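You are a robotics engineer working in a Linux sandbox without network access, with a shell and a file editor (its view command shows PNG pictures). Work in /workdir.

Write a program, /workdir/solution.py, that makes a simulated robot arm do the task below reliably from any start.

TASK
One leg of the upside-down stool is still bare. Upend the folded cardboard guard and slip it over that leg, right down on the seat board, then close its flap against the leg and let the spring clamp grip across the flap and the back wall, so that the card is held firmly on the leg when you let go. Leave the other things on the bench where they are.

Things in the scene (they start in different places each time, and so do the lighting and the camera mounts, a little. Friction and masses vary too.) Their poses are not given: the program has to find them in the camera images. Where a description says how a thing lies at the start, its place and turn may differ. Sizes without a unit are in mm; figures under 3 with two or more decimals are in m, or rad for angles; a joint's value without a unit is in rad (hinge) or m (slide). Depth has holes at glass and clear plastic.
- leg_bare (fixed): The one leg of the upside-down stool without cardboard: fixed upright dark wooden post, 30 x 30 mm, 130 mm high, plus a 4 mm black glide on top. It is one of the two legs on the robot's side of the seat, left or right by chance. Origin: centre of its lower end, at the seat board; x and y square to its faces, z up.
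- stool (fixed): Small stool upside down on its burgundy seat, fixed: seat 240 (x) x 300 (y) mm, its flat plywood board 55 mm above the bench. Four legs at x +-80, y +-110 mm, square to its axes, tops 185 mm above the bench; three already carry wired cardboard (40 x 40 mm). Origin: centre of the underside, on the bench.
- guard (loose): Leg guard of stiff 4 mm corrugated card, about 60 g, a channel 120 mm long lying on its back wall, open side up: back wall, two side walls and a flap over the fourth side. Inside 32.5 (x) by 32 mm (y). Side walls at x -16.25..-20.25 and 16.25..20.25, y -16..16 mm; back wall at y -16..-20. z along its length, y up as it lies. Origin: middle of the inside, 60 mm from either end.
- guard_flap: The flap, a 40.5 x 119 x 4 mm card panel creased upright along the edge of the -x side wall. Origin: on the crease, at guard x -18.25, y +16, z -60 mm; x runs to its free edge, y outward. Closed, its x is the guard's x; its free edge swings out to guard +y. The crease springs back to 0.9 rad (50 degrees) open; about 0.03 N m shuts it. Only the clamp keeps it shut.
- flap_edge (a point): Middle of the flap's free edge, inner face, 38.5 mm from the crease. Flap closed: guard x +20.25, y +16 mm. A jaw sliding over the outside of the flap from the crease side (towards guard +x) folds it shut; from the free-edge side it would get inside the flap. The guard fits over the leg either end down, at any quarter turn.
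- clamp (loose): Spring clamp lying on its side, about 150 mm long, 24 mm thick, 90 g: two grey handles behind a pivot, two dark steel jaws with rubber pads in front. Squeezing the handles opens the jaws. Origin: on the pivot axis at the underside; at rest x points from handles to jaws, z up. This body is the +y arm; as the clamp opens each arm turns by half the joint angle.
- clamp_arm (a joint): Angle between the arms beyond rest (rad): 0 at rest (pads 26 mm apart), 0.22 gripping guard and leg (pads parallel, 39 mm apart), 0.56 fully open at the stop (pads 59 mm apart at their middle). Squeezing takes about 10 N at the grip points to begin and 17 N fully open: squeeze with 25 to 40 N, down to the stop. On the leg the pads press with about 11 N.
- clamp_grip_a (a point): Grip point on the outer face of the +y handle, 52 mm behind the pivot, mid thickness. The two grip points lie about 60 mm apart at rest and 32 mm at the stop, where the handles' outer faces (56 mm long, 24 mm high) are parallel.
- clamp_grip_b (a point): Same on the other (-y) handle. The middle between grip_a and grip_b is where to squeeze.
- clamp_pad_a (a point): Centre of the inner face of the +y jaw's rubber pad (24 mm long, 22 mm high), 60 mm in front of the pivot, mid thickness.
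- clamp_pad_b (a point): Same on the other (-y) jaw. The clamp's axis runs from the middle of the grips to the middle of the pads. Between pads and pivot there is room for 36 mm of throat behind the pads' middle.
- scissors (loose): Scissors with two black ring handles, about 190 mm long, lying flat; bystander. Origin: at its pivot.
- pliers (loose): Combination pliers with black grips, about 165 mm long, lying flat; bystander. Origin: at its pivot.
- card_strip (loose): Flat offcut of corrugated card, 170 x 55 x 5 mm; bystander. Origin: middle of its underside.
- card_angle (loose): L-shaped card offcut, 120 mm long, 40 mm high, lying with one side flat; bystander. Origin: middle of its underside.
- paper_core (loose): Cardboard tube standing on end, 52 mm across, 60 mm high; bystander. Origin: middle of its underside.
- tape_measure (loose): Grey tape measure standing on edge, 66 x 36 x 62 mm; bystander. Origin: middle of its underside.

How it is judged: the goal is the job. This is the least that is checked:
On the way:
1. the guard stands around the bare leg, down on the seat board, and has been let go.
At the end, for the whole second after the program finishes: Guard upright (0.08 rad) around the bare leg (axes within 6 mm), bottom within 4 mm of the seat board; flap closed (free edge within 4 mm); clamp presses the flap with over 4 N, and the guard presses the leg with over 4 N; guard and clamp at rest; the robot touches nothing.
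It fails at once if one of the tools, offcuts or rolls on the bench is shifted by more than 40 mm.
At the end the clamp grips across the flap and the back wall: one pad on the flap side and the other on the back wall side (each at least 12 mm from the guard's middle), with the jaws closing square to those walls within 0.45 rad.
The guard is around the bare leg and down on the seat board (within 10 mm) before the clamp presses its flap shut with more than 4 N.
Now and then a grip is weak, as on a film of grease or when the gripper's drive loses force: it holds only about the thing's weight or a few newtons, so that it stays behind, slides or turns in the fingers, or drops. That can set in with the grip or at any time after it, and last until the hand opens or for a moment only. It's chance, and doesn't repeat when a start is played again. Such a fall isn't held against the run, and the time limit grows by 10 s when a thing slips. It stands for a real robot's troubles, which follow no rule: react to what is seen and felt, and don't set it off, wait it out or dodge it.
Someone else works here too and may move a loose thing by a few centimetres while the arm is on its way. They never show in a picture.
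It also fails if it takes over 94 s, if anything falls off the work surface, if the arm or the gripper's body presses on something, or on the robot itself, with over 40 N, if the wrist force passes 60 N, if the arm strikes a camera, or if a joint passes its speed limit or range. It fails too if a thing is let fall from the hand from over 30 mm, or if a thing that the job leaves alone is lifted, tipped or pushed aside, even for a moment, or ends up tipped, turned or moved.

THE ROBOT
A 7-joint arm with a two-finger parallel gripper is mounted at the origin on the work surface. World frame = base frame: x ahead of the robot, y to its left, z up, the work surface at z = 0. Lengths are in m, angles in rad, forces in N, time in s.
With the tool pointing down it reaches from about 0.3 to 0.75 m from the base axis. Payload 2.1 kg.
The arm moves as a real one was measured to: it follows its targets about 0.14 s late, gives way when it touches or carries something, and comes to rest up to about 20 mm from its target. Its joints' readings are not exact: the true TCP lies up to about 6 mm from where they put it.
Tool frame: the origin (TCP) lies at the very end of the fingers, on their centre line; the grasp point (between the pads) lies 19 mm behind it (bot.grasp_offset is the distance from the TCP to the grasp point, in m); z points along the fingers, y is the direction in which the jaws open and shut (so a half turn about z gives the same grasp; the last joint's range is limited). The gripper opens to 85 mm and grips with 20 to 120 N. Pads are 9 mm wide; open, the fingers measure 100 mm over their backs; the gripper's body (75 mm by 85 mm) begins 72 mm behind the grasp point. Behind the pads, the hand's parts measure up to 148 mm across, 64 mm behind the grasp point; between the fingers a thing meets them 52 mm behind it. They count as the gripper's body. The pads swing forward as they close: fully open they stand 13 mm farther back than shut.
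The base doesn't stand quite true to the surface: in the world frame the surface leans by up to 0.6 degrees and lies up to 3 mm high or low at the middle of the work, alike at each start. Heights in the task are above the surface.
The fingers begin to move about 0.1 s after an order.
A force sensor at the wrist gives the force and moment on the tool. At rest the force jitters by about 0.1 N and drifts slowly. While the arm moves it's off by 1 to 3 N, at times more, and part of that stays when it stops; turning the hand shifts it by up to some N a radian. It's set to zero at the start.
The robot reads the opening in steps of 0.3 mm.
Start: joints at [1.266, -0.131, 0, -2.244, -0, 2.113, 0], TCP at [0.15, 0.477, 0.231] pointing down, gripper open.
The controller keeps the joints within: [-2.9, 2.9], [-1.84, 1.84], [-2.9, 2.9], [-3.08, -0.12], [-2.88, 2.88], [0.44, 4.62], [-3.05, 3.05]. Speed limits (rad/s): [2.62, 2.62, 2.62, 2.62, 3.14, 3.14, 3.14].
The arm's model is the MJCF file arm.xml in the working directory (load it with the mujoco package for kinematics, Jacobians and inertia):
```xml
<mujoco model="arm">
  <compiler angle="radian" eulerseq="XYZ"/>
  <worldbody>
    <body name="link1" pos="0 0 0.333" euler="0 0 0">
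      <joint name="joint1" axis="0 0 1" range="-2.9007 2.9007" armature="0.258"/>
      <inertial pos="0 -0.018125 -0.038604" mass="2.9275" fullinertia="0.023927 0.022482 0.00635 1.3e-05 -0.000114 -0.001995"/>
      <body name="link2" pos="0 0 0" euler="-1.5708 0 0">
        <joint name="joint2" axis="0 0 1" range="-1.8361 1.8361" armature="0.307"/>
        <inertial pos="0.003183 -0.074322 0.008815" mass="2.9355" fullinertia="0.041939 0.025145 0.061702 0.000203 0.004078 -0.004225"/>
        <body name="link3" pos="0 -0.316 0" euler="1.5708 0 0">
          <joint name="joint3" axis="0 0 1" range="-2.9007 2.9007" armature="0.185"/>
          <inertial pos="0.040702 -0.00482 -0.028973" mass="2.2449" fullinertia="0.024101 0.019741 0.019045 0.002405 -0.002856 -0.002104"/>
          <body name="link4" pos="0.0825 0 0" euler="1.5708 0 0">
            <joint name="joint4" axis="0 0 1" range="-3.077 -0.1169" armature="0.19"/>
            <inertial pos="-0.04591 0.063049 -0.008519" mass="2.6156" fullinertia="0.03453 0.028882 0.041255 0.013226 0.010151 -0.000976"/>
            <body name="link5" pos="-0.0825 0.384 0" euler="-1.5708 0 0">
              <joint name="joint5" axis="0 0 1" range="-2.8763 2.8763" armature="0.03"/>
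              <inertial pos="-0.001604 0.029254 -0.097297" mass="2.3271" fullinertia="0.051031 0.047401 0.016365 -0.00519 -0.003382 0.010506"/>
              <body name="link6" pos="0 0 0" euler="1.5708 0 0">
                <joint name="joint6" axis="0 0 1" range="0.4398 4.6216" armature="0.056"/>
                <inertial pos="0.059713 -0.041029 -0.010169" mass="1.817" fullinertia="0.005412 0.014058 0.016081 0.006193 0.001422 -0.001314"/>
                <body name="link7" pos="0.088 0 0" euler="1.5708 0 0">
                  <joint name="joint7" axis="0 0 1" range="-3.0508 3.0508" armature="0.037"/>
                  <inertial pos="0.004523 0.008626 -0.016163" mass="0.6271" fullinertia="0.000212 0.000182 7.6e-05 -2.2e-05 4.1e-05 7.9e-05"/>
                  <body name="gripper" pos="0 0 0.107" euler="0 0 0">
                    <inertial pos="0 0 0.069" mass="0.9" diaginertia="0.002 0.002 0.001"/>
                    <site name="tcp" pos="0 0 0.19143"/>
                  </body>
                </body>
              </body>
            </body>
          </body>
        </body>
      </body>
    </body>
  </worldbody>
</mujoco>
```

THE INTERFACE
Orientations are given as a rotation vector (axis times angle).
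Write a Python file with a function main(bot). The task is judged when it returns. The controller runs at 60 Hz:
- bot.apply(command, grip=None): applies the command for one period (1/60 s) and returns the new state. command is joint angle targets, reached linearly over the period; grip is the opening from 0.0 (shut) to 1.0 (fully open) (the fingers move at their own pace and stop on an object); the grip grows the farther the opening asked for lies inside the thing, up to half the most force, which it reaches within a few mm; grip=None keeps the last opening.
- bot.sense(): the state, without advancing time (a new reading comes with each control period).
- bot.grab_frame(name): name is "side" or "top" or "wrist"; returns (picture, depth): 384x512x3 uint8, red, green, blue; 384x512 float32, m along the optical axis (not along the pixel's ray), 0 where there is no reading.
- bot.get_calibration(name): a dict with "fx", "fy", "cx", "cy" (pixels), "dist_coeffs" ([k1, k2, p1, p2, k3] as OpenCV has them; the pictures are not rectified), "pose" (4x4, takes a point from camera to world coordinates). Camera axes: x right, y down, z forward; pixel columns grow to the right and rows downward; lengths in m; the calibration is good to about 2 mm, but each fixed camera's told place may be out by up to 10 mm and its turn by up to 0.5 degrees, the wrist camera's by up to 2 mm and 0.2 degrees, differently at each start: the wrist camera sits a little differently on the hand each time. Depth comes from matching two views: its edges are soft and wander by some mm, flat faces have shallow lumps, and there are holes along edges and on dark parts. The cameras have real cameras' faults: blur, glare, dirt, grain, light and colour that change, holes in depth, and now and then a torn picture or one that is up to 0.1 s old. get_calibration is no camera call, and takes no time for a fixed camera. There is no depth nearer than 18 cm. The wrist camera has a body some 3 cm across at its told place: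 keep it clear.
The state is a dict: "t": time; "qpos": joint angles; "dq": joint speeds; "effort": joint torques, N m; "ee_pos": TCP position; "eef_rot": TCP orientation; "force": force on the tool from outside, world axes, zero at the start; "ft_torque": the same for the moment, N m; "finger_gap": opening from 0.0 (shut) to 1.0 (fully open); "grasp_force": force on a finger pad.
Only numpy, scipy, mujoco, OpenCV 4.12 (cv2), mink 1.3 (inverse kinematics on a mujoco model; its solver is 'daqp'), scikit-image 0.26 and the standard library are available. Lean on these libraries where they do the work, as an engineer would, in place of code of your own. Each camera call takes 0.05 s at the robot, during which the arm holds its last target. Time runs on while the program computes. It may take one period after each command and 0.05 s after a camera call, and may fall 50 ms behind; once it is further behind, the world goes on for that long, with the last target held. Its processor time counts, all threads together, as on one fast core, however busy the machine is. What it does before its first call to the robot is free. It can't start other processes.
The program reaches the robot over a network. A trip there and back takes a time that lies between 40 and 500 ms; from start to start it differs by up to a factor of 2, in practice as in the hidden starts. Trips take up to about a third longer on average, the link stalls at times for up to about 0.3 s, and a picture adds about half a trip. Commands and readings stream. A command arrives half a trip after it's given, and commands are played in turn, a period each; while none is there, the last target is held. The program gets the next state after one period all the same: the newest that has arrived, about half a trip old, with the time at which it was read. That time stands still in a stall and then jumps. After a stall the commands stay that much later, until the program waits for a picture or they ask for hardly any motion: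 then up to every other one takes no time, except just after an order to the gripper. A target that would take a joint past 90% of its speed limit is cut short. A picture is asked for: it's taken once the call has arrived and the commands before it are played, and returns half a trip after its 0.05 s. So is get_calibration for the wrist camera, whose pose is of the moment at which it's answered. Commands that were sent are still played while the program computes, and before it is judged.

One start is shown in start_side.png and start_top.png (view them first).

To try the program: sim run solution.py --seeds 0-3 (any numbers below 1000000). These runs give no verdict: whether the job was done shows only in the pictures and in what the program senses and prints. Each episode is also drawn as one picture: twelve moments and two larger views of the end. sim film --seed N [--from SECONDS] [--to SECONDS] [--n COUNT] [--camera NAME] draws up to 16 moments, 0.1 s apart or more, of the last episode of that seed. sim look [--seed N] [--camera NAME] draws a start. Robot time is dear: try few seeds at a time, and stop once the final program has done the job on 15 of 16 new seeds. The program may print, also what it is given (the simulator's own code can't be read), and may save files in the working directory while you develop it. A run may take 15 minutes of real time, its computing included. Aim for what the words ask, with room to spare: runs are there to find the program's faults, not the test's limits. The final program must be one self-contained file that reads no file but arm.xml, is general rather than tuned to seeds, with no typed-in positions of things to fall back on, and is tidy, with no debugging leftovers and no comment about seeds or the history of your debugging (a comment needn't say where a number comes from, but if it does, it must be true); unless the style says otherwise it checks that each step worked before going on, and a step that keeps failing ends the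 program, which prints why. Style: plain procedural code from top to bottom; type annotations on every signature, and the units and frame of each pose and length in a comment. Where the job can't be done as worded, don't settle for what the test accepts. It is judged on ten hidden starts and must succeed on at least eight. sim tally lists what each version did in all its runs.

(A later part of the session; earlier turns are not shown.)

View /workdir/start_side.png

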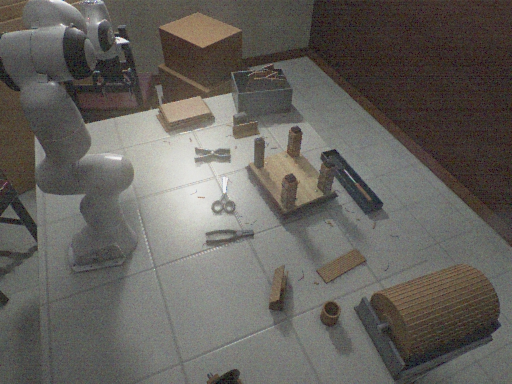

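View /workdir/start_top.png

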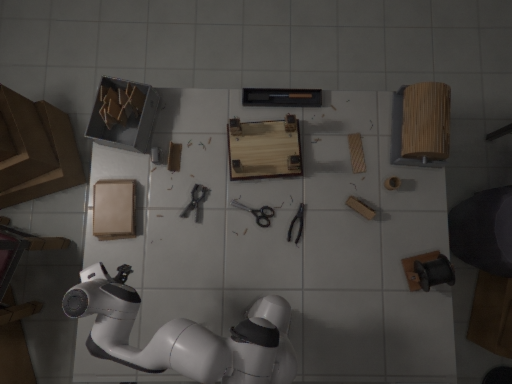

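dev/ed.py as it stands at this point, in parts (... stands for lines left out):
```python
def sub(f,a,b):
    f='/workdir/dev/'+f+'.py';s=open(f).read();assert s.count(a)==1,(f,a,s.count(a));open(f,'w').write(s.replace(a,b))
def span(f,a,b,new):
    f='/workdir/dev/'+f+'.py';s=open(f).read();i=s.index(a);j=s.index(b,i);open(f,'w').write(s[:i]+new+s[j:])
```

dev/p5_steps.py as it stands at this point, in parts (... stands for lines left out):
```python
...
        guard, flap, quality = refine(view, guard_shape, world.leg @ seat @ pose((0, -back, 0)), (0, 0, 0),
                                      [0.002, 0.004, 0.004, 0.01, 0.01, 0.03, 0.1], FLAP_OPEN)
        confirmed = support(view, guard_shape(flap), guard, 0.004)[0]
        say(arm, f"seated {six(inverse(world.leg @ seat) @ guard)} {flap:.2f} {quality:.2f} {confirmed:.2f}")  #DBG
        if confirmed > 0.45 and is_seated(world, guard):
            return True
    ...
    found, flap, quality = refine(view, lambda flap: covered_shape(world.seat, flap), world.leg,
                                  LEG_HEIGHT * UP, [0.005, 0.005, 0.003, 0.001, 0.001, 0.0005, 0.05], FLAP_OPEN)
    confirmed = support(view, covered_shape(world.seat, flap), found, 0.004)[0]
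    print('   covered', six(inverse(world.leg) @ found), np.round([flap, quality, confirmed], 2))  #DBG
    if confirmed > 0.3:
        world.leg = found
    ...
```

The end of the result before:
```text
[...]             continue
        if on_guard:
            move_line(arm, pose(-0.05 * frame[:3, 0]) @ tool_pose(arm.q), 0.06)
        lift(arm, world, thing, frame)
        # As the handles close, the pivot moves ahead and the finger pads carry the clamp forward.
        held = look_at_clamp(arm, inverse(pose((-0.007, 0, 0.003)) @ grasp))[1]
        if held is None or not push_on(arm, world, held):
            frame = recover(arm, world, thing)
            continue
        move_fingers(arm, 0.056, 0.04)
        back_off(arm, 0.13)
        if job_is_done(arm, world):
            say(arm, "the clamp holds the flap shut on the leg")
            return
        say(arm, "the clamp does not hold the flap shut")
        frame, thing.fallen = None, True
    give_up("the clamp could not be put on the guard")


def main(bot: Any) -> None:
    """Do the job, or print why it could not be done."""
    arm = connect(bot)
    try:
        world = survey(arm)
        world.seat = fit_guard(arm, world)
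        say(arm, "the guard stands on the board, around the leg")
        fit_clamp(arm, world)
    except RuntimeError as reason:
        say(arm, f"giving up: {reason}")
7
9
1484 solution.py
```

```bash
cd /workdir/dev; python - <<'E'
from ed import *
import re
def cut(f,a,b):
    p='/workdir/dev/'+f+'.py';s=open(p).read();i=s.index(a);j=s.index(b,i);open(p,'w').write(s[:i]+s[j:]);return s[i:j]
S='p5_steps'
sub(S,'''        if np.linalg.norm((inverse(held) @ measured)[:3, 3]) > 0.004:
            held = measured
        if height_now() < LEG_HEIGHT - 0.007:
            break
        stray = offset_now() - offset
''','''        stray = offset_now() - offset
        if np.linalg.norm((inverse(held) @ measured)[:3, 3]) > 0.004:
            held = measured
        if height_now() < LEG_HEIGHT - 0.007:
            break
        held = measured
''')
sub(S,'''        if height_now() < enough:
            return "down"
''','''        if height_now() < enough:
            return "down"
        if hand_is_empty(arm):
            break
''')
say=cut(S,'def say(','# ---------------------------------------------------------------- picking')
sub('p1_head','def give_up',say+'def give_up')
g=cut(S,'def guard_grasp(','def clamp_grasps');c=cut(S,'def clamp_grasps','def reach_for')
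sub(S,'def guard_balls',g+'def guard_balls');sub(S,'def clamp_balls',c+'def clamp_balls')
sub(S,'''    grasp = pose_from_axes(GUARD_GRIP + GRASP_DEPTH * along, np.cross([1, 0, 0], along) * -1, along)
    around_flap = pose((0, 0.013 * (quarter % 2), 0))
    return around_flap @ pose(rotvec=(0, np.pi * (end < 0), 0)) @ pose(rotvec=quarter * np.pi / 2 * UP) @ grasp
''','''    grasp = pose_from_axes(GUARD_GRIP + GRASP_DEPTH * along, np.cross(along, [1, 0, 0]), along)
    turned = pose((0, FLAP_ROOM * (quarter % 2), 0), (0, np.pi * (end < 0), 0))
    return turned @ pose(rotvec=quarter * np.pi / 2 * UP) @ grasp
''')
sub(S,'''            held[:3, 3] += 0.013 * held[:3, 1] * (abs(grasp[0, 1]) < 0.5)  # the closing fingers centre it
''','''            held[:3, 3] += FLAP_ROOM * held[:3, 1] * across_flap  # the closing fingers centre it
''')
sub(S,'''        from_flap_side = grasp[1, 2] < -0.3
        move_fingers(arm, GUARD_SQUEEZE if abs(grasp[0, 1]) > 0.5 else GUARD_SQUEEZE - 0.002)''','''        from_flap_side, across_flap = grasp[1, 2] < -0.3, abs(grasp[1, 1]) > 0.5
        move_fingers(arm, GUARD_SQUEEZE - 0.002 * across_flap)''')
sub('p1_head','GUARD_SQUEEZE = 0.0385  # m, finger gap that holds the guard with about 35 N','FLAP_ROOM = 0.013  # m by which fingers across back wall and flap stand aside for the open flap\nGUARD_SQUEEZE = 0.0385  # m, finger gap that holds the guard with about 30 N')
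sub('p1_head','from itertools import product\n','from functools import partial\nfrom itertools import product\nfrom operator import attrgetter, itemgetter\n')
sub(S,'key=lambda plan: plan[0]','key=itemgetter(0)');sub(S,'key=lambda option: option[0]','key=itemgetter(0)');sub(S,'key=lambda grasp: grasp.cost','key=attrgetter("cost")')
sub('p2_arm','key=lambda route: route[0]','key=itemgetter(0)')
sub('p4_find','    view = max(views, key=lambda view: support(view, stool_shape(0), best[1], 0.01)[0])','    view = views[np.argmax([support(view, stool_shape(0), best[1], 0.01)[0] for view in views])]')
sub('p4_find','''refine(view, lambda _: leg_shape(), start''','''refine(view, leg_shape, start''')
sub('p1_head','''def leg_shape() -> Shape:
    """The bare leg in its own frame (m)."""''','''def leg_shape(_angle: float = 0.0) -> Shape:
    """The bare leg in its own frame (m); having no joint, it ignores the angle that refine passes."""''')
sub('p4_find','''refine(view, lambda opening: clamp_shape(opening, tips),
                                   view.tool @ held @ pose(shift), grip,
''','''refine(view, partial(clamp_shape, tips=tips), view.tool @ held @ pose(shift), grip,
''')
span(S,'    found, flap, quality = refine(view, lambda flap','    confirmed = support(view, covered','''    found, flap, _ = refine(view, partial(covered_shape, world.seat), world.leg, LEG_HEIGHT * UP,
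                            [0.005, 0.005, 0.003, 0.001, 0.001, 0.0005, 0.05], FLAP_OPEN)
''')
sub(S,'np.round([flap, quality, confirmed], 2)','np.round([flap, confirmed], 2)')
sub(S,'''refine(view, lambda _: covered_shape(world.seat, 0.0), world.leg, LEG_HEIGHT * UP,
                     [0.003, 0.003, 0.003, 0.001, 0.001, 0.01, 1])''','''refine(view, partial(covered_shape, world.seat), world.leg, LEG_HEIGHT * UP,
                     [0.003, 0.003, 0.003, 0.001, 0.001, 0.01, 0.001])''')
sub(S,'''        guard, flap, quality = refine(view, guard_shape, world.leg @ seat @ pose((0, -back, 0)), (0, 0, 0),
                                      [0.002''','''        guard, flap, _ = refine(view, guard_shape, world.leg @ seat @ pose((0, -back, 0)), (0, 0, 0),
                                [0.002''')
sub(S,'{flap:.2f} {quality:.2f} {confirmed:.2f}','{flap:.2f} {confirmed:.2f}')
sub(S,'''    """Look the bench over: its height map, the stool, its bare leg, the guard and the clamp (world poses)."""''','''    """Look the bench over and start the record of the world."""''')
sub(S,'''    for name, find in (("guard", find_guard), ("clamp", find_clamp)):
        score, frame = max((find(view, world, None, False) for view in views), key=score_of)
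        print(name, round(score, 2), frame[:3, 3])  #DBG
        setattr(world, name, frame if score > 0.5 else None)
''','''    matches = [max((find(view, world, None, False) for view in views), key=score_of)
               for find in (find_guard, find_clamp)]
    print('found', [round(m[0], 2) for m in matches], six(world.leg))  #DBG
    world.guard, world.clamp = (frame if score > 0.5 else None for score, frame in matches)
''')
sub(S,'''    """Balls (see clearance) of a radius (m) at centres (m) in the frame of a thing held at this tool-frame pose."""''','''    """Balls (see clearance) of a radius (m) at centres (m) in a thing's frame; held is its tool-frame pose."""''')
sub(S,'''        aside = raised(tool, 0.17) @ pose([0, 0.045, 0] + 0.03 * held[:3, 1])  # the camera sees past the guard
''','''        # Higher, to the side and further back (m), so that the camera sees the leg past the guard.
        aside = raised(tool, 0.17) @ pose([0, 0.045, 0] + 0.03 * held[:3, 1])
''')
sub('p4_find','''            free += [(heap.points, start @ pose(rotvec=(flip, 0, 0)) @ pose(rotvec=roll * UP) @ pose((0, -0.01, 0)))
                     for flip in (0, np.pi) for roll in np.arange(4) * np.pi / 2]
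''','''            for flip, roll in product((0, np.pi), np.arange(4) * np.pi / 2):
                turned = start @ pose(rotvec=(flip, 0, 0)) @ pose(rotvec=roll * UP)
                free.append((heap.points, turned @ pose((0, -0.01, 0))))
''')
sub('p1_head','''A shape is a list of boxes, each (pose in the thing's own frame, half sizes along the box's axes).
''','''A shape is a list of boxes, each (pose in the thing's own frame, half sizes along the box's axes).

The functions share three records:
  arm    the robot, its newest state, the joint reference q, the finger order grip (0 to 1), the
         network's lag (periods) and the wrist camera's lens and mount (pose in the tool frame)
  world  the height map above (m), the world poses of stool, leg, guard and clamp as first seen, the
         bare leg's side, and seat, the guard's pose in the leg's frame once it is on
  thing  for guard or clamp: its shape, how to find and grasp it, the standoff to view it from (m,
         tool frame), where it was first taken (home, world pose) and whether it may have fallen
''')
sub('p1_head','the world poses of stool, leg, guard and clamp as first seen, the\n         bare leg\'s side, and','the world poses of the stool, the leg and (as first seen) guard\n         and clamp, the bare leg\'s side, and')
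E
cd ..; sh dev/build.sh; awk 'length>110{print FILENAME": "FNR": "$0}' solution.py; grep -c lambda solution.py; sed -n '1,/^# -* the bench/p' solution.py | grep -v '^$' | head -420
```

```bash
cd /workdir; sed -n '/^def fit_cloud/,/^# -* the bench/p' solution.py | grep -v '^$'; wc solution.py
```

```text
solution.py: 151:     """The clamp about its pivot, x along its axis (m), opened by an angle (rad); with its jaws' tips or not."""
solution.py: 830:             free += [(heap.points, pose_from_axes(heap.points.mean(0) - 0.02 * normal, sign * axes[0], normal))
solution.py: 876:         found, _, quality = refine(view, partial(clamp_shape, tips=tips), view.tool @ held @ pose(shift), grip,
solution.py: 1072:     """Balls (see clearance) of a radius (m) at centres (m) in a thing's frame; held is its tool-frame pose."""
0
"""Slip the cardboard guard over the stool's bare leg and hold it there with the spring clamp.
Lengths are in m, angles in rad, forces in N, torques in N m and times in s. A pose is a 4x4 matrix
that takes points from the frame it names into the world frame, unless a comment names another.
A shape is a list of boxes, each (pose in the thing's own frame, half sizes along the box's axes).
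The functions share three records:
  arm    the robot, its newest state, the joint reference q, the finger order grip (0 to 1), the
         network's lag (periods) and the wrist camera's lens and mount (pose in the tool frame)
  world  the height map above (m), the world poses of the stool, the leg and (as first seen) guard
         and clamp, the bare leg's side, and seat, the guard's pose in the leg's frame once it is on
  thing  for guard or clamp: its shape, how to find and grasp it, the standoff to view it from (m,
         tool frame), where it was first taken (home, world pose) and whether it may have fallen
"""
from collections.abc import Callable
from functools import partial
from itertools import product
from operator import attrgetter, itemgetter
from types import SimpleNamespace
from typing import Any, NoReturn
import cv2
import mink
import mujoco
import numpy as np
from scipy import ndimage
from scipy.interpolate import CubicSpline
from scipy.optimize import least_squares
from scipy.spatial.transform import Rotation
Array = np.ndarray
Shape = list[tuple[Array, Array]]
Record = SimpleNamespace
Match = tuple[float, Array]  # score from 0 to 1, pose
Finder = Callable[[Record, Record, Array | None, bool], Match]
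cv2.setNumThreads(1)
MODEL = mujoco.MjModel.from_xml_path("arm.xml")
DATA = mujoco.MjData(MODEL)
PERIOD = 1 / 60  # s
UP = np.array([0.0, 0.0, 1.0])  # world frame
# The arm's controller and joints, fitted to logged torques. Per joint, then per axis at the flange.
JOINT_STIFFNESS = np.array([40.0, 30, 50, 25, 35, 25, 10])  # N m/rad
JOINT_DAMPING = np.array([4.0, 6, 5, 5, 3, 2, 1])  # N m s/rad
FLANGE_STIFFNESS = np.array([400.0, 400, 400, 15, 15, 15])  # N/m, N m/rad
FLANGE_DAMPING = np.array([37.0, 37, 37, 2, 2, 2])  # N s/m, N m s/rad
FRICTION = np.array([0.7, 1.45, 0.6, 0.8, 1.04, 0.46, 0.37])  # N m
TORQUE_BIAS = np.array([0.25, -1.25, 0.2, 0.82, 0, 0.08, 0])  # N m
CRUISE = np.array([1.3, 1.1, 1.3, 1.3, 1.9, 1.9, 2.2])  # rad/s, peak joint speeds
EASY_POSTURE = np.array([0.0, 0, 0, -2.0, 0, 2.2, 0])  # rad
JAW_SPAN = 0.085  # m between the open fingers
GRASP_DEPTH = 0.0187  # m from the TCP back to the grasp point
# Balls around the hand: centre x, y, z in the tool frame, and radius (m).
HAND_BALLS = np.array([
    [0, 0.045, -0.025, 0.012], [0, -0.045, -0.025, 0.012], [0, 0.048, -0.05, 0.016],
    [0, -0.048, -0.05, 0.016], [0, 0.05, -0.08, 0.026], [0, -0.05, -0.08, 0.026],
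    [0, 0, -0.115, 0.045], [0, 0, -0.165, 0.045], [0, 0, -0.22, 0.055], [0, 0, -0.29, 0.06],
    [-0.076, -0.018, -0.171, 0.025]])
BOARD_HEIGHT = 0.055  # m above the bench
LEG_HEIGHT = 0.130  # m above the board, without the glide
GUARD_HALF = 0.060  # m, half the guard's length
FLAP_OPEN = 0.9  # rad
CLAMP_OPEN = 0.545  # rad, as seen when squeezed
CLAMP_SHUT = 0.22  # rad, gripping guard and leg
GUARD_GRIP = np.array([0.0, 0.001, 0.052])  # m, guard frame: grasp point, the pads clear of the crease
SLANTS = {0.785: 0.0, 0.65: 0.5, 0.95: 0.7}  # rad between the tool and the guard's length: cost
FLAP_ROOM = 0.013  # m by which fingers across back wall and flap stand aside for the open flap
GUARD_SQUEEZE = 0.0385  # m, finger gap that holds the guard with about 30 N
CLAMP_SQUEEZE = 0.0295  # m, finger gap that holds the clamp at its stop with about 30 N
CLAMP_REACH = 0.044  # m from the clamp's pivot to the leg's axis; the pads' middle lies beyond
CLAMP_LEVEL = 0.048  # m from the board up to the clamp's underside
LIFT = 0.12  # m by which a thing is raised before it is carried
ATTEMPTS = 5
MAP_CORNER = np.array([0.2, -0.7])  # m, world x, y of the height map's first cell
MAP_CELL = 0.004  # m
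MAP_SIZE = (175, 350)
def say(arm: Record, text: str) -> None:
    """Print what is going on, with the time (s)."""
    print(f"{arm.state['t']:5.1f} s  {text}")
def give_up(reason: str) -> NoReturn:
    """End the program; main prints the reason."""
    raise RuntimeError(reason)
# ---------------------------------------------------------------- poses and shapes
def pose(position: Any = (0, 0, 0), rotvec: Any = (0, 0, 0)) -> Array:
    """Pose from a position (m) and a rotation vector (rad), both in the parent frame."""
    result = np.eye(4)
    result[:3, :3] = cv2.Rodrigues(np.array(rotvec, float))[0]
    result[:3, 3] = position
    return result
def pose_from_axes(position: Array, x_axis: Array, z_axis: Array) -> Array:
    """Pose from a position (m) and two unit axes at right angles, all in the parent frame."""
    result = pose(position)
    result[:3, :3] = np.column_stack([x_axis, np.cross(z_axis, x_axis), z_axis])
    return result
def inverse(frame: Array) -> Array:
    """Pose of the parent in the given frame."""
    return np.linalg.inv(frame)
def transform(frame: Array, points: Any) -> Array:
    """Points (m) taken from the given frame into its parent."""
    return np.asarray(points) @ frame[:3, :3].T + frame[:3, 3]
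def turn_of(frame: Array) -> Array:
    """Rotation vector (rad) of a pose, in its parent frame."""
    return Rotation.from_matrix(frame[:3, :3]).as_rotvec()
def is_near(frame: Array, other: Array) -> bool:
    """Whether two poses in one frame are within 0.012 m and 0.15 rad of each other."""
    change = inverse(frame) @ other
    return np.linalg.norm(change[:3, 3]) < 0.012 and np.linalg.norm(turn_of(change)) < 0.15
def raised(frame: Array, height: float) -> Array:
    """World pose moved up by height (m)."""
    return pose(height * UP) @ frame
def box(centre: Any, half: Any, turn: float = 0.0) -> tuple[Array, Array]:
    """Box from its centre and half sizes (m) and its turn about z (rad), in the thing's frame."""
    return pose(centre, (0, 0, turn)), np.array(half, float)
def guard_shape(flap: float = FLAP_OPEN) -> Shape:
    """The guard in its own frame (m), with the flap open by the given angle (rad)."""
    crease = pose((-0.01825, 0.016, 0), (0, 0, flap))
    return [box((0, -0.018, 0), (0.02025, 0.002, GUARD_HALF)),
            box((-0.01825, 0, 0), (0.002, 0.016, GUARD_HALF)),
            box((0.01825, 0, 0), (0.002, 0.016, GUARD_HALF)),
            box(transform(crease, (0.01825, 0.002, 0)), (0.02025, 0.002, 0.0595), flap)]
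def clamp_shape(opening: float = 0.0, tips: bool = True) -> Shape:
    """The clamp about its pivot, x along its axis (m), opened by an angle (rad); with its jaws' tips or not."""
    # Bars of the +y side at rest, from handle to pad: one end, the other end, width, thickness.
    bars = [((-0.0196, 0.0175), (-0.0746, 0.0333), 0.008, 0.024),
            ((0.0026, 0.0091), (-0.0204, 0.0158), 0.006, 0.018),
            ((0.0026, 0.0091), (0.0324, 0.0240), 0.006, 0.018),
            ((0.0324, 0.0240), (0.0730, 0.0190), 0.006, 0.018),
            ((0.0482, 0.0163), (0.0722, 0.0137), 0.004, 0.022)]
    shape = [box((0, 0, 0.012), (0.008, 0.007, 0.011))]
    for side in (1, -1):
        for start, end, width, thickness in bars if tips else bars[:3]:
            (x, y), (dx, dy) = np.add(start, end) / 2, np.subtract(end, start)
            frame, half = box((x, side * y, 0.012), (np.hypot(dx, dy) / 2, width / 2, thickness / 2),
                              side * np.arctan2(dy, dx))
            shape.append((pose(rotvec=(0, 0, side * opening / 2)) @ frame, half))
    return shape
def leg_shape(_angle: float = 0.0) -> Shape:
    """The bare leg in its own frame (m); having no joint, it ignores the angle that refine passes."""
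    return [box((0, 0, LEG_HEIGHT / 2), (0.015, 0.015, LEG_HEIGHT / 2))]
def covered_shape(seat: Array, flap: float) -> Shape:
    """Leg and guard in the leg's frame (m), the guard at the pose seat with its flap at an angle (rad)."""
    return leg_shape() + [(seat @ frame, half) for frame, half in guard_shape(flap)]
def stool_shape(bare_side: int) -> Shape:
    """The stool in its own frame (m); the bare leg is the near one on the side 1 (left), -1, or none (0)."""
    shape = [box((0, 0, BOARD_HEIGHT / 2), (0.12, 0.15, BOARD_HEIGHT / 2))]
    for x in (-1, 1):
        for y in (-1, 1):
            half = 0.015 if (x, y) == (-1, bare_side) else 0.020
            shape.append(box((0.08 * x, 0.11 * y, BOARD_HEIGHT + LEG_HEIGHT / 2),
                             (half, half, LEG_HEIGHT / 2)))
    return shape
# ---------------------------------------------------------------- kinematics
def tool_pose(q: Array) -> Array:
    """World pose of the TCP at the joint angles q (rad); leaves DATA at that posture."""
    DATA.qpos[:] = q
    mujoco.mj_kinematics(MODEL, DATA)
    result = pose(DATA.site("tcp").xpos)
    result[:3, :3] = DATA.site("tcp").xmat.reshape(3, 3)
    return result
def solve_ik(goal: Array, start: Array, rest: Array, margin: float) -> tuple[Array, bool]:
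    """Joint angles (rad) that put the TCP at the world pose goal, and whether they do.
    They are sought from start, drawn towards rest and kept margin (rad) inside their ranges.
    """
    configuration = mink.Configuration(MODEL, start)
    reach = mink.FrameTask("tcp", "site", 1.0, 0.3, lm_damping=0.1)
    reach.set_target(mink.SE3.from_matrix(goal))
    posture = mink.PostureTask(MODEL, 0.002 * np.array([0.3, 0.3, 1, 0.5, 0.7, 0.5, 0.7]))
    posture.set_target(rest)
    limits = [mink.ConfigurationLimit(MODEL, min_distance_from_limits=margin)]
    for _ in range(25):
        change = mink.solve_ik(configuration, [reach, posture], 1.0, "daqp", 1e-5, limits=limits)
        size = np.abs(change).max()
        configuration.integrate_inplace(change * 0.5 / max(size, 0.5), 1.0)
        if size < 1e-3:
            break
    error = reach.compute_error(configuration)
    return configuration.q, np.linalg.norm(error[:3]) < 0.001 and np.linalg.norm(error[3:]) < 0.005
def line_waypoints(q: Array, goals: list[Array], margin: float) -> Array | None:
    """Joint waypoints (rad) on straight lines from q through world TCP poses; None if out of reach.
    margin: see solve_ik.
    """
    waypoints = [q]
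    for goal in goals:
        start = tool_pose(q)
        shift, turn = goal[:3, 3] - start[:3, 3], turn_of(inverse(start) @ goal)
        count = 2 + int(np.linalg.norm(shift) / 0.03 + np.linalg.norm(turn) / 0.15)
        for share in np.arange(1, count + 1) / count:
            q, reached = solve_ik(pose(share * shift) @ start @ pose(rotvec=share * turn), q, q, margin)
            if not reached or np.abs(q - waypoints[-1]).max() > 0.6:
                return None
            waypoints.append(q)
    return np.array(waypoints)
def postures_for(goal: Array) -> list[Array]:
    """Joint angles (rad) for the world TCP pose goal, sought from several turns of wrist and elbow."""
    found = []
    for wrist, elbow in ((-2, 0), (0, 0), (2, 0), (-2.5, -1), (2.5, 1)):
        if elbow and any(abs(q[6]) < 2.6 for q in found):
            break
        bearing = np.arctan2(goal[1, 3], goal[0, 3])
        start = EASY_POSTURE + [bearing - elbow, -0.5 * abs(elbow), elbow, 0, 0, 0, wrist]
        q, reached = solve_ik(goal, start, EASY_POSTURE, 0.22)
        if reached and all(np.abs(q - other).max() > 0.3 for other in found):
            found.append(q)
    return found
def strain(q: Array) -> float:
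    """Cost of a posture (rad): grows away from the easy posture and steeply near a joint's end."""
    room = np.minimum(q - MODEL.jnt_range[:, 0], MODEL.jnt_range[:, 1] - q)
    return float(0.3 * np.linalg.norm((q - EASY_POSTURE)[1:6]) + 3 * np.maximum(0, 0.4 - room).sum())
def clearance(q: Array, obstacles: Array, held: Array | None = None) -> float:
    """Room (m) between the arm at q and its own base or the obstacles, tops of columns (world, m).
    held: further balls in the tool frame, laid out like HAND_BALLS.
    """
    balls = HAND_BALLS if held is None else np.vstack([HAND_BALLS, held])
    centres = transform(tool_pose(q), balls[:, :3])
    forearm = np.linspace(DATA.body("link4").xpos, DATA.body("link6").xpos, 4)
    centres, radii = np.vstack([centres, forearm]), np.r_[balls[:, 3], [0.07] * 4]
    offsets = centres[:, None] - obstacles[None]
    offsets[..., 2] = np.maximum(offsets[..., 2], 0)
    from_things = np.sqrt((offsets ** 2).sum(2).min(1)) - radii
    from_base = (np.linalg.norm(centres[:, :2], axis=1) - 0.12 - radii)[:len(balls)]
    return float(min(from_things.min(), from_base.min(), (centres[:, 2] + 0.02 - radii).min()))
# ---------------------------------------------------------------- motion
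def connect(bot: Any) -> Record:
    """The record of the arm that the other functions share."""
    trips = []
    for _ in range(3):
        before = bot.sense()["t"]
        camera = bot.get_calibration("wrist")  # takes one trip over the network
        trips.append(bot.sense()["t"] - before)
    state = bot.sense()
    q = np.array(state["qpos"])
    return Record(bot=bot, state=state, q=q, history=[q], trim=np.zeros(7), grip=1.0, lens=camera,
                  lag=int(np.clip(round(np.median(trips) / PERIOD), 2, 30)) + 1,  # periods
                  mount=inverse(tool_pose(q)) @ camera["pose"])  # camera in the tool frame
def tick(arm: Record, q: Array, speed: Array, acceleration: Array, stiff: bool = True) -> None:
    """Command one period of the reference q (rad), its speed and its acceleration.
    The arm is a soft spring with dry friction, so the target is led by the torque the motion needs.
    When stiff, what error remains is trimmed away too; otherwise the arm is left to give way.
    """
    arm.q = q
    arm.history = arm.history[-arm.lag:] + [q]
    error = arm.history[0] - arm.state["qpos"]
    tool_pose(q)
    mujoco.mj_comPos(MODEL, DATA)
    mujoco.mj_crb(MODEL, DATA)
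    jacobian, inertial = np.zeros((6, 7)), np.zeros(7)
    mujoco.mj_jacBody(MODEL, DATA, jacobian[:3], jacobian[3:], MODEL.body("gripper").id)
    mujoco.mj_mulM(MODEL, DATA, inertial, acceleration)
    stiffness = np.diag(JOINT_STIFFNESS) + jacobian.T * FLANGE_STIFFNESS @ jacobian
    damping = np.diag(JOINT_DAMPING) + jacobian.T * FLANGE_DAMPING @ jacobian
    gain = min(1.0, 6 / arm.lag) if stiff else 0.0
    friction = FRICTION * np.clip(speed / 0.01 + gain * np.clip(error / 0.002, -0.9, 0.9), -1, 1)
    if np.abs(speed).max() < 0.3:
        arm.trim += gain * 1.5 * PERIOD * FRICTION * np.clip(error / 0.003, -1, 1)
        arm.trim = np.clip(arm.trim, -FRICTION, FRICTION)
    else:
        arm.trim *= 0.95
    torque = inertial + damping @ speed + friction + TORQUE_BIAS + arm.trim
    target = q + np.linalg.solve(stiffness, torque) + 0.5 * gain * np.clip(error, -0.02, 0.02)
    target = np.clip(target, MODEL.jnt_range[:, 0] + 0.04, MODEL.jnt_range[:, 1] - 0.04)
    arm.state = arm.bot.apply(target, arm.grip)
def hold(arm: Record, duration: float, stiff: bool = True) -> None:
    """Keep the present reference for duration (s)."""
    for _ in range(round(duration / PERIOD)):
        tick(arm, arm.q, np.zeros(7), np.zeros(7), stiff)
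def tool_now(arm: Record) -> Array:
    """World pose of the TCP by the newest joint readings."""
    return tool_pose(arm.state["qpos"])
def settle(arm: Record, tolerance: float, patience: float = 1.2) -> None:
    """Wait until the TCP rests within tolerance (m) of the reference, or patience (s) runs out."""
    goal, calm = tool_pose(arm.q), 0
    for _ in range(round(patience / PERIOD) + arm.lag):
        hold(arm, PERIOD)
        error = inverse(goal) @ tool_now(arm)
        near = np.linalg.norm(error[:3, 3]) < tolerance and np.linalg.norm(turn_of(error)) < 8 * tolerance
        calm = calm + 1 if near and np.abs(arm.state["dq"]).max() < 0.015 else 0
        if calm >= 5:
            return
def follow(arm: Record, waypoints: Array, duration: float, stiff: bool = True,
           stop: Callable[[], bool] | None = None) -> bool:
    """Run smoothly through joint waypoints (rad) in duration (s) or more; False if stop cut it short."""
    spline = CubicSpline(np.linspace(0, 1, len(waypoints)), waypoints)
    span = np.abs(spline(np.linspace(0, 1, 20), 1)).max(0)
    duration = max(duration, 1.875 * (span / CRUISE).max(), np.sqrt(1.6 * span[:4].max()))
    u = np.linspace(0, 1, int(duration / PERIOD) + 3)
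    path = spline(u ** 3 * (10 - 15 * u + 6 * u ** 2))
    speeds = np.gradient(path, PERIOD, axis=0)
    for q, speed, acceleration in zip(path, speeds, np.gradient(speeds, PERIOD, axis=0)):
        tick(arm, q, speed, acceleration, stiff)
        if stop is not None and stop():
            return False
    return True
def move_line(arm: Record, goal: Array, speed: float, stiff: bool = True,
              stop: Callable[[], bool] | None = None) -> bool:
    """Move the TCP straight to the world pose goal at a mean speed (m/s); False if stop cut it short."""
    waypoints = line_waypoints(arm.q, [goal], 0.06)
    if waypoints is None:
        give_up("a straight move is out of the arm's reach")
    distance = np.linalg.norm(goal[:3, 3] - tool_pose(arm.q)[:3, 3])
    return follow(arm, waypoints, 0.25 + distance / speed, stiff, stop)
def travel(arm: Record, goal: Array, obstacles: Array, held: Array | None = None) -> None:
    """Swing to the joint angles goal (rad), arching over the obstacles (see clearance)."""
    share = np.linspace(0, 1, 21)
    wanted = np.minimum(0.05, np.minimum(clearance(arm.q, obstacles, held) + 0.12 * share,
                                         clearance(goal, obstacles, held) + 0.12 * (1 - share)) - 0.01)
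    routes = []
    for arch in (0.0, 0.12, 0.25, 0.4, 0.6):  # rad by which the shoulder leans back midway
        waypoints = arm.q + np.outer(share, goal - arm.q)
        waypoints[:, 1] -= arch * np.sin(np.pi * share)
        room = np.array([clearance(q, obstacles, held) for q in waypoints])
        routes.append(((room - wanted).min(), (room - np.minimum(wanted, 0)).min(), waypoints))
        if routes[-1][0] >= 0:
            break
    _, margin, waypoints = max(routes, key=itemgetter(0))
    if margin < -0.005:
        give_up("there is no free way for the arm")
    follow(arm, waypoints, 0.5)
def bumped(arm: Record, limit: float) -> Callable[[], bool]:
    """A test for a move: does the wrist force differ from now by over limit (N), longer than a graze?"""
    before, changes = np.array(arm.state["force"]), [0.0, 0.0]
    def test() -> bool:
        changes.append(np.linalg.norm(arm.state["force"] - before))
        return min(changes[-3:]) > limit
    return test
def finger_gap(arm: Record) -> float:
    """Distance (m) between the finger pads."""
    return arm.state["finger_gap"] * JAW_SPAN
def hand_is_empty(arm: Record) -> bool:
    """Whether the fingers have closed as far as ordered without meeting anything."""
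    return arm.state["grasp_force"] < 1 and finger_gap(arm) < arm.grip * JAW_SPAN + 0.0004
def move_fingers(arm: Record, gap: float, speed: float = 0.15) -> None:
    """Order the fingers to gap (m) at speed (m/s), the arm giving way, and wait until they stop."""
    count = int(abs(gap - arm.grip * JAW_SPAN) / speed / PERIOD) + 1
    for arm.grip in np.linspace(arm.grip, gap / JAW_SPAN, count + 1)[1:]:
        hold(arm, PERIOD, stiff=False)
    until = arm.state["t"] + 0.2 + arm.lag * PERIOD
    while arm.state["t"] < until:
        before = finger_gap(arm)
        hold(arm, PERIOD, stiff=False)
        if abs(finger_gap(arm) - before) > 0.001:
            until = max(until, arm.state["t"] + 0.1)
# ---------------------------------------------------------------- pictures
def make_view(picture: Array, depth: Array, calibration: dict[str, Any], camera: Array) -> Record:
    """Rectified picture and depth (m) with their world points (m); camera is its world pose."""
    matrix = np.array([[calibration["fx"], 0, calibration["cx"]],
                       [0, calibration["fy"], calibration["cy"]], [0, 0, 1]])
    maps = cv2.initUndistortRectifyMap(matrix, np.array(calibration["dist_coeffs"]), None, matrix,
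                                       depth.shape[::-1], cv2.CV_32FC1)
    depth = cv2.remap(depth, *maps, cv2.INTER_NEAREST)
    picture = cv2.remap(picture.astype(np.float32), *maps, cv2.INTER_LINEAR,
                        borderMode=cv2.BORDER_REPLICATE)
    block = np.ones((3, 3), np.uint8)
    step = cv2.dilate(depth, block) - cv2.erode(np.where(depth > 0, depth, np.float32(9)), block)
    rows, columns = np.nonzero((depth > 0) & (step < 0.05 * depth))  # no points afloat at edges
    rays = np.column_stack([columns, rows, np.ones(len(rows))]) @ np.linalg.inv(matrix).T
    return Record(picture=picture, depth=depth, matrix=matrix, camera=camera, eye=camera[:3, 3],
                  points=transform(camera, rays * depth[rows, columns, None]))
def look(arm: Record) -> Record:
    """A view from the wrist camera once the arm is still; its tool is the TCP's world pose."""
    hold(arm, 0.12, stiff=False)
    picture, depth = arm.bot.grab_frame("wrist")
    hold(arm, PERIOD, stiff=False)
    view = make_view(picture, depth, arm.lens, tool_now(arm) @ arm.mount)
    view.tool = tool_now(arm)
    return view
def project(view: Record, points: Array) -> tuple[Array, Array]:
    """Pixels (column, row) and depths (m) of world points (m)."""
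    local = transform(inverse(view.camera), points)
    return (local @ view.matrix.T)[:, :2] / local[:, 2:], local[:, 2]
def thinned(points: Array, count: int) -> Array:
    """About count of the points, evenly picked."""
    return points[::max(1, len(points) // count)]
def bench_plane(points: Array) -> Array:
    """(a, b, c) of the bench's plane z = a x + b y + c among world points (m)."""
    points = thinned(points[np.abs(points[:, 2]) < 0.025], 3000)
    if len(points) < 200:
        return np.zeros(3)
    terms = np.column_stack([points[:, :2], np.ones(len(points))])
    plane = np.array([0, 0, np.median(points[:, 2])])
    for band in (0.010, 0.005, 0.003):  # m
        on = np.abs(points[:, 2] - terms @ plane) < band
        plane = np.linalg.lstsq(terms[on], points[on, 2])[0]
    return plane
def heights(points: Array, plane: Array) -> Array:
    """Heights (m) of world points above a plane from bench_plane."""
    return points[..., 2] - points[..., :2] @ plane[:2] - plane[2]
def map_cells(points: Array) -> tuple[Array, Array]:
    """Height map cell of each world point (m), and which of them lie on the map."""
    cells = np.floor((points[:, :2] - MAP_CORNER) / MAP_CELL).astype(int)
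    return cells, ((cells >= 0) & (cells < MAP_SIZE)).all(1)
def height_map(views: list[Record]) -> Array:
    """Greatest height (m) above the bench seen in each cell; -1 where nothing was seen."""
    result = np.full(MAP_SIZE, -1.0)
    for view in views:
        cells, inside = map_cells(view.points)
        above = heights(view.points[inside], bench_plane(view.points))
        np.maximum.at(result, tuple(cells[inside].T), above)
    return result
def map_tops(above: Array, lowest: float) -> Array:
    """World x, y and height (m) of the cells of a height map that are higher than lowest (m)."""
    cells = np.argwhere(above > lowest)
    return np.column_stack([MAP_CORNER + (cells + 0.5) * MAP_CELL, above[tuple(cells.T)]])
# ---------------------------------------------------------------- fitting shapes to depth
def faces_of(shape: Shape) -> tuple[Array, Array, Array]:
    """All faces of a shape, in its frame: centres (m), axes as rows (normal last), half sizes (m)."""
    centres, axes, halves = [], [], []
    for frame, half in shape:
        for order in ([1, 2, 0], [2, 0, 1], [0, 1, 2]):
            for sign in (1, -1):
                axes.append(frame[:3, order].T * [[1], [1], [sign]])
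                centres.append(frame[:3, 3] + axes[-1][2] * half[order[2]])
                halves.append(half[order] * [1, 1, 0])
    return np.array(centres), np.array(axes), np.array(halves)
def facing(shape: Shape, eye: Array) -> tuple[Array, Array, Array]:
    """The faces (see faces_of) that are turned towards the eye (m, in the shape's frame)."""
    centres, axes, halves = faces_of(shape)
    keep = ((eye - centres) * axes[:, 2]).sum(1) > 0
    return centres[keep], axes[keep], halves[keep]
def face_distances(faces: tuple[Array, Array, Array], points: Array) -> Array:
    """Distance (m) from each point to the nearest of the faces, all in one frame; below 0 behind it."""
    centres, axes, halves = faces
    local = (points @ axes.reshape(-1, 3).T).reshape(len(points), len(axes), 3)
    local -= (axes @ centres[..., None])[..., 0]
    squares = (np.maximum(np.abs(local) - halves, 0) ** 2).sum(2)
    rows, nearest = np.arange(len(points)), squares.argmin(1)
```

```text
def fit_cloud(shape: Shape, start: Array, points: Array, eye: Array, level: bool = True) -> Array:
    """World pose near start at which a shape fits world points (m) seen from the eye (world, m).
    If level, the shape only slides and turns as it would on the bench.
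    """
    faces = facing(shape, transform(inverse(start), eye))
    points = thinned(points, 250)
    freedoms = np.diag([0.01, 0.01, 0.01, 0.2, 0.2, 0.2])[[0, 1, 5] if level else slice(None)]
    def residuals(x: Array) -> Array:
        return face_distances(faces, transform(inverse(nudged(start, x @ freedoms)), points))
    fit = least_squares(residuals, np.zeros(len(freedoms)), loss="soft_l1", f_scale=0.0015,
                        ftol=1e-3, max_nfev=12)
    return nudged(start, fit.x @ freedoms)
def support(view: Record, shape: Shape, frame: Array, tolerance: float) -> tuple[float, float]:
    """How the depth bears out the shape at the world pose frame.
    Returns the shares of its surface in view that are met within tolerance (m), and seen through.
    """
    eye = transform(inverse(frame), view.eye)
    samples = []
    for centre, axes, half in zip(*facing(shape, eye)):
        squareness = axes[2] @ (eye - centre) / np.linalg.norm(eye - centre)
        if squareness > 0.3:
            u, v = (np.linspace(-size, size, 2 * max(1, int(size / 0.003)) + 1)[1::2] for size in half[:2])
            samples.append((centre + u[:, None, None] * axes[0] + v[None, :, None] * axes[1]).reshape(-1, 3))
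    if not samples:
        return 0.0, 0.0
    samples = np.vstack(samples)
    pixels, expected = project(view, transform(frame, samples[~hidden(shape, eye, samples)]))
    measured = ndimage.map_coordinates(view.depth, pixels.T[::-1], order=0, cval=-1)
    measured, expected = measured[measured >= 0], expected[measured >= 0]
    if len(measured) < 10:
        return 0.0, 0.0
    return (float(np.mean(np.abs(measured - expected) < tolerance)),
            float(np.mean(measured > expected + 2 * tolerance)))
# ---------------------------------------------------------------- fitting shapes to edges and depth
def outline(shape: Shape, eye: Array) -> tuple[Array, Array]:
    """Points (m) on the shape's visible silhouette edges and the edges' directions, in its frame."""
    points, directions, owners = [], [], []
    for index, (frame, half) in enumerate(shape):
        local_eye = transform(inverse(frame), eye)
        for a, b, c in ((0, 1, 2), (1, 2, 0), (2, 0, 1)):
            count = int(np.clip(half[c] / 0.0015, 2, 24))
            for sign_a, sign_b in ((1, 1), (1, -1), (-1, 1), (-1, -1)):
                if (sign_a * local_eye[a] > half[a]) != (sign_b * local_eye[b] > half[b]):
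                    edge = np.zeros((count, 3))
                    edge[:, a], edge[:, b] = sign_a * half[a], sign_b * half[b]
                    edge[:, c] = np.linspace(-half[c], half[c], count + 2)[1:-1]
                    points.append(transform(frame, edge))
                    directions.append(np.tile(frame[:3, c], (count, 1)))
                    owners.append(np.full(count, index))
    points, directions, owners = np.vstack(points), np.vstack(directions), np.concatenate(owners)
    keep = ~hidden(shape, eye, points)
    for index, part in enumerate(shape):
        keep &= (owners == index) | ~inside([part], np.eye(4), points, 0.0005)
    return points[keep], directions[keep]
def match_edges(view: Record, shape: Shape, frame: Array, reach: int) -> tuple[Array, Array, Array, Array]:
    """Look for the outline of the shape at the world pose frame, up to reach pixels to either side.
    Returns the outline's points (m, shape's frame), its normals in the picture, the pixels of the
    edges found, and their contrast (grey levels a pixel).
    """
    points, directions = outline(shape, transform(inverse(frame), view.eye))
    pixels = project(view, transform(frame, points))[0]
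    along = project(view, transform(frame, points + 0.001 * directions))[0] - pixels
    along /= np.linalg.norm(along, axis=1, keepdims=True)
    normals = along[:, ::-1] * [1, -1]
    keep = ((pixels > 4) & (pixels < np.array(view.depth.shape[::-1]) - 5)).all(1)
    points, pixels, along, normals = points[keep], pixels[keep], along[keep], normals[keep]
    if not len(points):
        return points, normals, pixels, np.zeros(0)
    steps = np.arange(-reach - 0.5, reach + 0.6, 0.25)
    profiles = sum(cv2.remap(view.picture, (pixels[:, None] + steps[:, None] * normals[:, None]
                                            + side * along[:, None]).astype(np.float32), None,
                             cv2.INTER_CUBIC, borderMode=cv2.BORDER_REPLICATE).astype(float)
                   for side in (-1.5, 0, 1.5)) / 3
    contrast = np.linalg.norm(profiles[:, 4:] - profiles[:, :-4], axis=2) / np.sqrt(3)
    steps = steps[2:-2]
    peaks = contrast * (contrast == ndimage.maximum_filter1d(contrast, 7, axis=1))
    peaks[:, [0, -1]] = 0
    best = (peaks * np.exp(-(steps / reach) ** 2)).argmax(1)
    return points, normals, pixels + steps[best, None] * normals, peaks[np.arange(len(best)), best]
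def refine(view: Record, shape_of: Callable[[float], Shape], start: Array, pivot: Any, doubt: Any,
           angle: float = 0.0) -> tuple[Array, float, float]:
    """Fit a thing to the edges and the depth in a view, from the world pose start.
    shape_of gives the thing's shape for its joint angle (rad). doubt says how far off the start may
    be: three shifts (m) and three turns about pivot (m), all in the thing's frame, then the angle.
    Returns the world pose, the angle, and the share of the outline that lies on an edge.
    """
    doubt = np.array(doubt)
    nearby = view.points[np.linalg.norm(view.points - start[:3, 3], axis=1) < 0.17]
    def placed(x: Array) -> tuple[Array, float]:
        change = x * doubt
        return start @ pose(change[:3] + pivot, change[3:6]) @ pose(np.negative(pivot)), angle + change[6]
    x = np.zeros(7)
    for reach in (12, 8, 5, 3, 2):  # pixels
        frame, bend = placed(x)
        shape, bent = shape_of(bend), shape_of(bend + 0.01)
        eye = transform(inverse(frame), view.eye)
        points, normals, found, contrast = match_edges(view, shape, frame, reach)
        swing = np.zeros_like(points)  # how the points move with the angle, m/rad
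        for part, (other, _) in zip(shape, bent):
            mine = inside([part], np.eye(4), points, 1e-5)
            swing[mine] = (transform(other @ inverse(part[0]), points[mine]) - points[mine]) / 0.01
        faces = facing(shape, eye)
        face_swing = [(b - a) / 0.01 for a, b in zip(faces_of(shape), faces_of(bent))]
        turned = ((eye - faces_of(shape)[0]) * faces_of(shape)[1][:, 2]).sum(1) > 0
        cloud = thinned(nearby[inside(shape, frame, nearby, 0.001 * reach + 0.001)], 250)
        weights = np.clip((contrast - 2) / 6, 0, 1)
        def residuals(x: Array) -> Array:
            trial, trial_bend = placed(x)
            more = trial_bend - bend
            pixels = project(view, transform(trial, points + more * swing))[0]
            edges = ((pixels - found) * normals).sum(1) / (0.3 * reach)
            depths = face_distances(tuple(f + more * s[turned] for f, s in zip(faces, face_swing)),
                                    transform(inverse(trial), cloud)) / (0.0005 + 0.0003 * reach)
            return np.r_[weights * np.arcsinh(edges), 0.6 * np.arcsinh(depths), x]
        x = least_squares(residuals, x, loss="soft_l1", f_scale=1.0, ftol=1e-3, max_nfev=5).x
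    frame, bend = placed(x)
    points, _, found, contrast = match_edges(view, shape_of(bend), frame, 2)
    misses = np.linalg.norm(project(view, transform(frame, points))[0] - found, axis=1)
    hits = np.clip((contrast - 2) / 3, 0, 1) * np.exp(-(misses / 1.2) ** 2)
    return frame, bend, float(hits.sum() / max(len(hits), 20))
# ---------------------------------------------------------------- finding things
def find_stool(views: list[Record]) -> tuple[Array, int]:
    """World pose of the stool, and the side of its bare leg (see stool_shape)."""
    above = height_map(views)
    signs = (above > 0.04).astype(np.float32) - ((above > -0.5) & (above < 0.02))
    grid = (np.mgrid[-55:56, -55:56] * MAP_CELL).transpose(1, 2, 0)
    best = (0.0, np.eye(4))
    for yaw in np.arange(-0.75, 0.76, 0.075):
        outside = (np.abs(grid @ pose(rotvec=yaw * UP)[:2, :2]) - [0.12, 0.15]).max(2)
        template = (outside < 0).astype(np.float32) - ((outside > 0) & (outside < 0.03))
        scores = cv2.filter2D(signs, -1, template, borderType=cv2.BORDER_CONSTANT)
        cell = np.array(np.unravel_index(scores.argmax(), MAP_SIZE))
        if scores.max() > best[0]:
            best = (scores.max(), pose([*(MAP_CORNER + (cell + 0.5) * MAP_CELL), 0], yaw * UP))
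    view = views[np.argmax([support(view, stool_shape(0), best[1], 0.01)[0] for view in views])]
    plane = bench_plane(view.points)
    stool = raised(best[1], -heights(best[1][:3, 3], plane))
    points = view.points[heights(view.points, plane) > BOARD_HEIGHT + 0.015]
    points = points[inside(stool_shape(0)[1:], stool, points, 0.02)]
    if len(points) < 200:
        give_up("the stool was not found")
    stool = fit_cloud(stool_shape(0), stool, points, view.eye)
    # The bare leg is the thinner of the two near ones.
    widths = {1: 0.0, -1: 0.0}
    for other in views:
        local = transform(inverse(stool), other.points[other.points[:, 2] > BOARD_HEIGHT + 0.03])
        for side in widths:
            across = local[(np.abs(local - [-0.08, 0.11 * side, 0.125]) < [0.032, 0.032, 0.04]).all(1), 1]
            if len(across) > 30:
                widths[side] = max(widths[side], np.ptp(np.percentile(across, [4, 96])))
    side = min(widths, key=widths.get)
    return fit_cloud(stool_shape(side), stool, points, view.eye), side
def loose_heaps(view: Record, world: Record, near: Array | None) -> list[Record]:
    """Separate heaps of world points (m) on the bench or the seat board, about near (world, m) if given.
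    Each has the world height of what it stands on, its own height above that, and the centre, sides
    and yaw of the rectangle around it.
    """
    plane = bench_plane(view.points)
    above = heights(view.points, plane)
    points = view.points[(above > 0.013) & (above < 0.2) & map_cells(view.points)[1]]
    points = thinned(points, 15000)
    stool = raised(world.stool, -heights(world.stool[:3, 3], plane))
    points = points[~inside(stool_shape(world.bare_side), stool, points, 0.009)]
    if world.seat is not None:
        for flap in (0.0, FLAP_OPEN):
            points = points[~inside(guard_shape(flap), world.leg @ world.seat, points, 0.006)]
    cells = tuple(map_cells(points)[0].T)
    taken = np.zeros(MAP_SIZE, bool)
    taken[cells] = True
    labels = ndimage.label(ndimage.binary_dilation(taken), np.ones((3, 3)))[0][cells]
    heaps = []
    for label in np.nonzero(np.bincount(labels) > 60)[0]:
        heap = points[labels == label]
        centre, sides, degrees = cv2.minAreaRect(heap[:, :2].astype(np.float32))
        floor = -heights(np.array([*centre, 0]), plane)
        on_seat = (np.abs(transform(inverse(world.stool), heap)[:, :2]) < [0.12, 0.15]).all(1)
        floor += BOARD_HEIGHT * (on_seat.mean() > 0.6)
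        if near is None or np.linalg.norm(centre - near[:2]) < 0.12:
            heaps.append(Record(points=heap, centre=np.array(centre), length=max(sides), width=min(sides),
                                yaw=np.radians(degrees + 90 * (sides[1] > sides[0])), floor=floor,
                                height=np.percentile(heap[:, 2], 97) - floor))
    return heaps
def best_match(view: Record, shape: Shape, trials: list[tuple[Array, Array]], level: bool) -> Match:
    """The best fit of a shape among the trials, each world points (m) and a world pose to start from."""
    matches = [(0.0, np.eye(4))]
    for points, frame in trials:
        for _ in range(1 if level else 2):
            frame = fit_cloud(shape, frame, points, view.eye, level)
        misfit = face_distances(facing(shape, transform(inverse(frame), view.eye)),
                                transform(inverse(frame), thinned(points, 500)))
        confirmed, refuted = support(view, shape, frame, 0.006)
        matches.append((float(np.mean(np.abs(misfit) < 0.003) * np.sqrt(confirmed) * (1 - refuted)), frame))
    return max(matches, key=score_of)
def score_of(match: Match) -> float:
    """How well a match fits, 0 to 1."""
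    return match[0]
def principal_axes(points: Array) -> tuple[Array, Array]:
    """The points' extents (m) along their principal axes, and those axes as rows, longest first."""
    axes = np.linalg.svd(points - points.mean(0), full_matrices=False)[2]
    return np.ptp(np.percentile(points @ axes.T, [1, 99], axis=0), axis=0), axes
def find_guard(view: Record, world: Record, near: Array | None, fallen: bool) -> Match:
    """The guard lying on its back wall or, if it may have fallen, resting any way."""
    level, free = [], []
    for heap in loose_heaps(view, world, near):
        if 0.08 < heap.length < 0.2 and 0.025 < heap.width < 0.12 and 0.045 < heap.height < 0.08:
            for yaw in (heap.yaw, heap.yaw + np.pi):
                along = np.array([np.cos(yaw), np.sin(yaw), 0])
                level.append((heap.points, pose_from_axes([*heap.centre, heap.floor + 0.02],
                                                          np.cross(UP, along), along)))
        extents, axes = principal_axes(heap.points)
        if fallen and 0.085 < extents[0] < 0.15 and 0.025 < extents[1] < 0.09 and heap.height > 0.03:
            along = UP if abs(axes[0, 2]) > 0.85 else axes[0]
            across = np.cross(along, [1, 0, 0] if along is UP else UP)
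            middle = [*heap.centre, heap.floor + heap.height / 2]
            start = pose_from_axes(middle, across / np.linalg.norm(across), along)
            for flip, roll in product((0, np.pi), np.arange(4) * np.pi / 2):
                turned = start @ pose(rotvec=(flip, 0, 0)) @ pose(rotvec=roll * UP)
                free.append((heap.points, turned @ pose((0, -0.01, 0))))
    match = best_match(view, guard_shape(FLAP_OPEN - 0.05), level, True)
    if score_of(match) < 0.8:
        match = max(match, best_match(view, guard_shape(), free, False), key=score_of)
    return match
def find_clamp(view: Record, world: Record, near: Array | None, fallen: bool) -> Match:
    """The clamp lying on its side or, if it may have fallen, leaning or hanging on something."""
    level, free = [], []
    for heap in loose_heaps(view, world, near):
        if 0.1 < heap.length < 0.25 and 0.04 < heap.width < 0.16 and 0.017 < heap.height < 0.036:
            for yaw in heap.yaw + np.array([-0.15, 0.15, np.pi - 0.15, np.pi + 0.15]):
                level.append((heap.points, pose([*heap.centre, heap.floor], yaw * UP)))
        extents, axes = principal_axes(heap.points)
        if fallen and 0.09 < extents[0] < 0.19 and 0.035 < extents[1] < 0.11 and heap.height > 0.02:
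            normal = axes[2] * np.sign(axes[2, 2])
            free += [(heap.points, pose_from_axes(heap.points.mean(0) - 0.02 * normal, sign * axes[0], normal))
                     for sign in (1, -1)]
    match = best_match(view, clamp_shape(), level, True)
    for opening in (0.0, CLAMP_SHUT):
        if score_of(match) < 0.75:
            match = max(match, best_match(view, clamp_shape(opening), free, False), key=score_of)
    return match
def measure_leg(view: Record, leg: Array) -> Array | None:
    """World pose of the bare leg, refined from leg; None if the view does not bear it out."""
    points = view.points[inside(leg_shape(), leg, view.points, 0.012)]
    points = points[transform(inverse(leg), points)[:, 2] > 0.02]
    start = leg.copy()
    if len(points) > 100:
        start[:3, 3] = fit_cloud(leg_shape(), leg, points, view.eye)[:3, 3]
    found, _, quality = refine(view, leg_shape, start, LEG_HEIGHT * UP,
                               [0.003, 0.003, 0.003, 0.002, 0.002, 0.0005, 1])
    confirmed, refuted = support(view, leg_shape(), found, 0.004)
    return found if quality + confirmed > 0.8 and refuted < 0.2 else None
def measure_held_guard(view: Record, held: Array) -> Array | None:
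    """Pose of the guard in the tool frame, refined from held; None if it is gone or has swung far."""
    grip = transform(inverse(held), -GRASP_DEPTH * UP)
    best = (0.0, held)
    for swing, flap in ((0, 0.85), (0, 0.6), (0, 0.25), (0.13, 0.8), (-0.13, 0.8), (0.26, 0.8), (-0.26, 0.8)):
        start = view.tool @ held @ pose(grip, (swing, 0, 0)) @ pose(-grip)
        found, angle, quality = refine(view, guard_shape, start, grip,
                                       [0.002, 0.004, 0.004, 0.05, 0.008, 0.004, 0.1], flap)
        refuted = support(view, guard_shape(angle), found, 0.003)[1]
        if refuted < 0.1:
            best = max(best, (quality, inverse(view.tool) @ found), key=score_of)
        if score_of(best) > 0.75:
            break
    return best[1] if score_of(best) > 0.55 else None
def measure_held_clamp(view: Record, held: Array, tips: bool) -> Array | None:
    """Pose of the open clamp in the tool frame, refined from held; None if it is gone or has swung far.
    tips says whether the jaws' tips are in view.
    """
    grip = transform(inverse(held), -0.008 * UP)
    best = (0.0, held)
    for shift in ((0, 0, 0), (0, 0, 0.004), (0.005, 0, 0), (-0.005, 0, 0), (0, 0, -0.005)):  # m, clamp frame
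        found, _, quality = refine(view, partial(clamp_shape, tips=tips), view.tool @ held @ pose(shift), grip,
                                   [0.005, 0.002, 0.002, 0.003, 0.03, 0.01, 0.005], CLAMP_OPEN)
        best = max(best, (quality, inverse(view.tool) @ found), key=score_of)
        if score_of(best) > 0.55:
            break
    return best[1] if score_of(best) > 0.42 else None
# ---------------------------------------------------------------- the bench
 1499  9415 72918 solution.py
```

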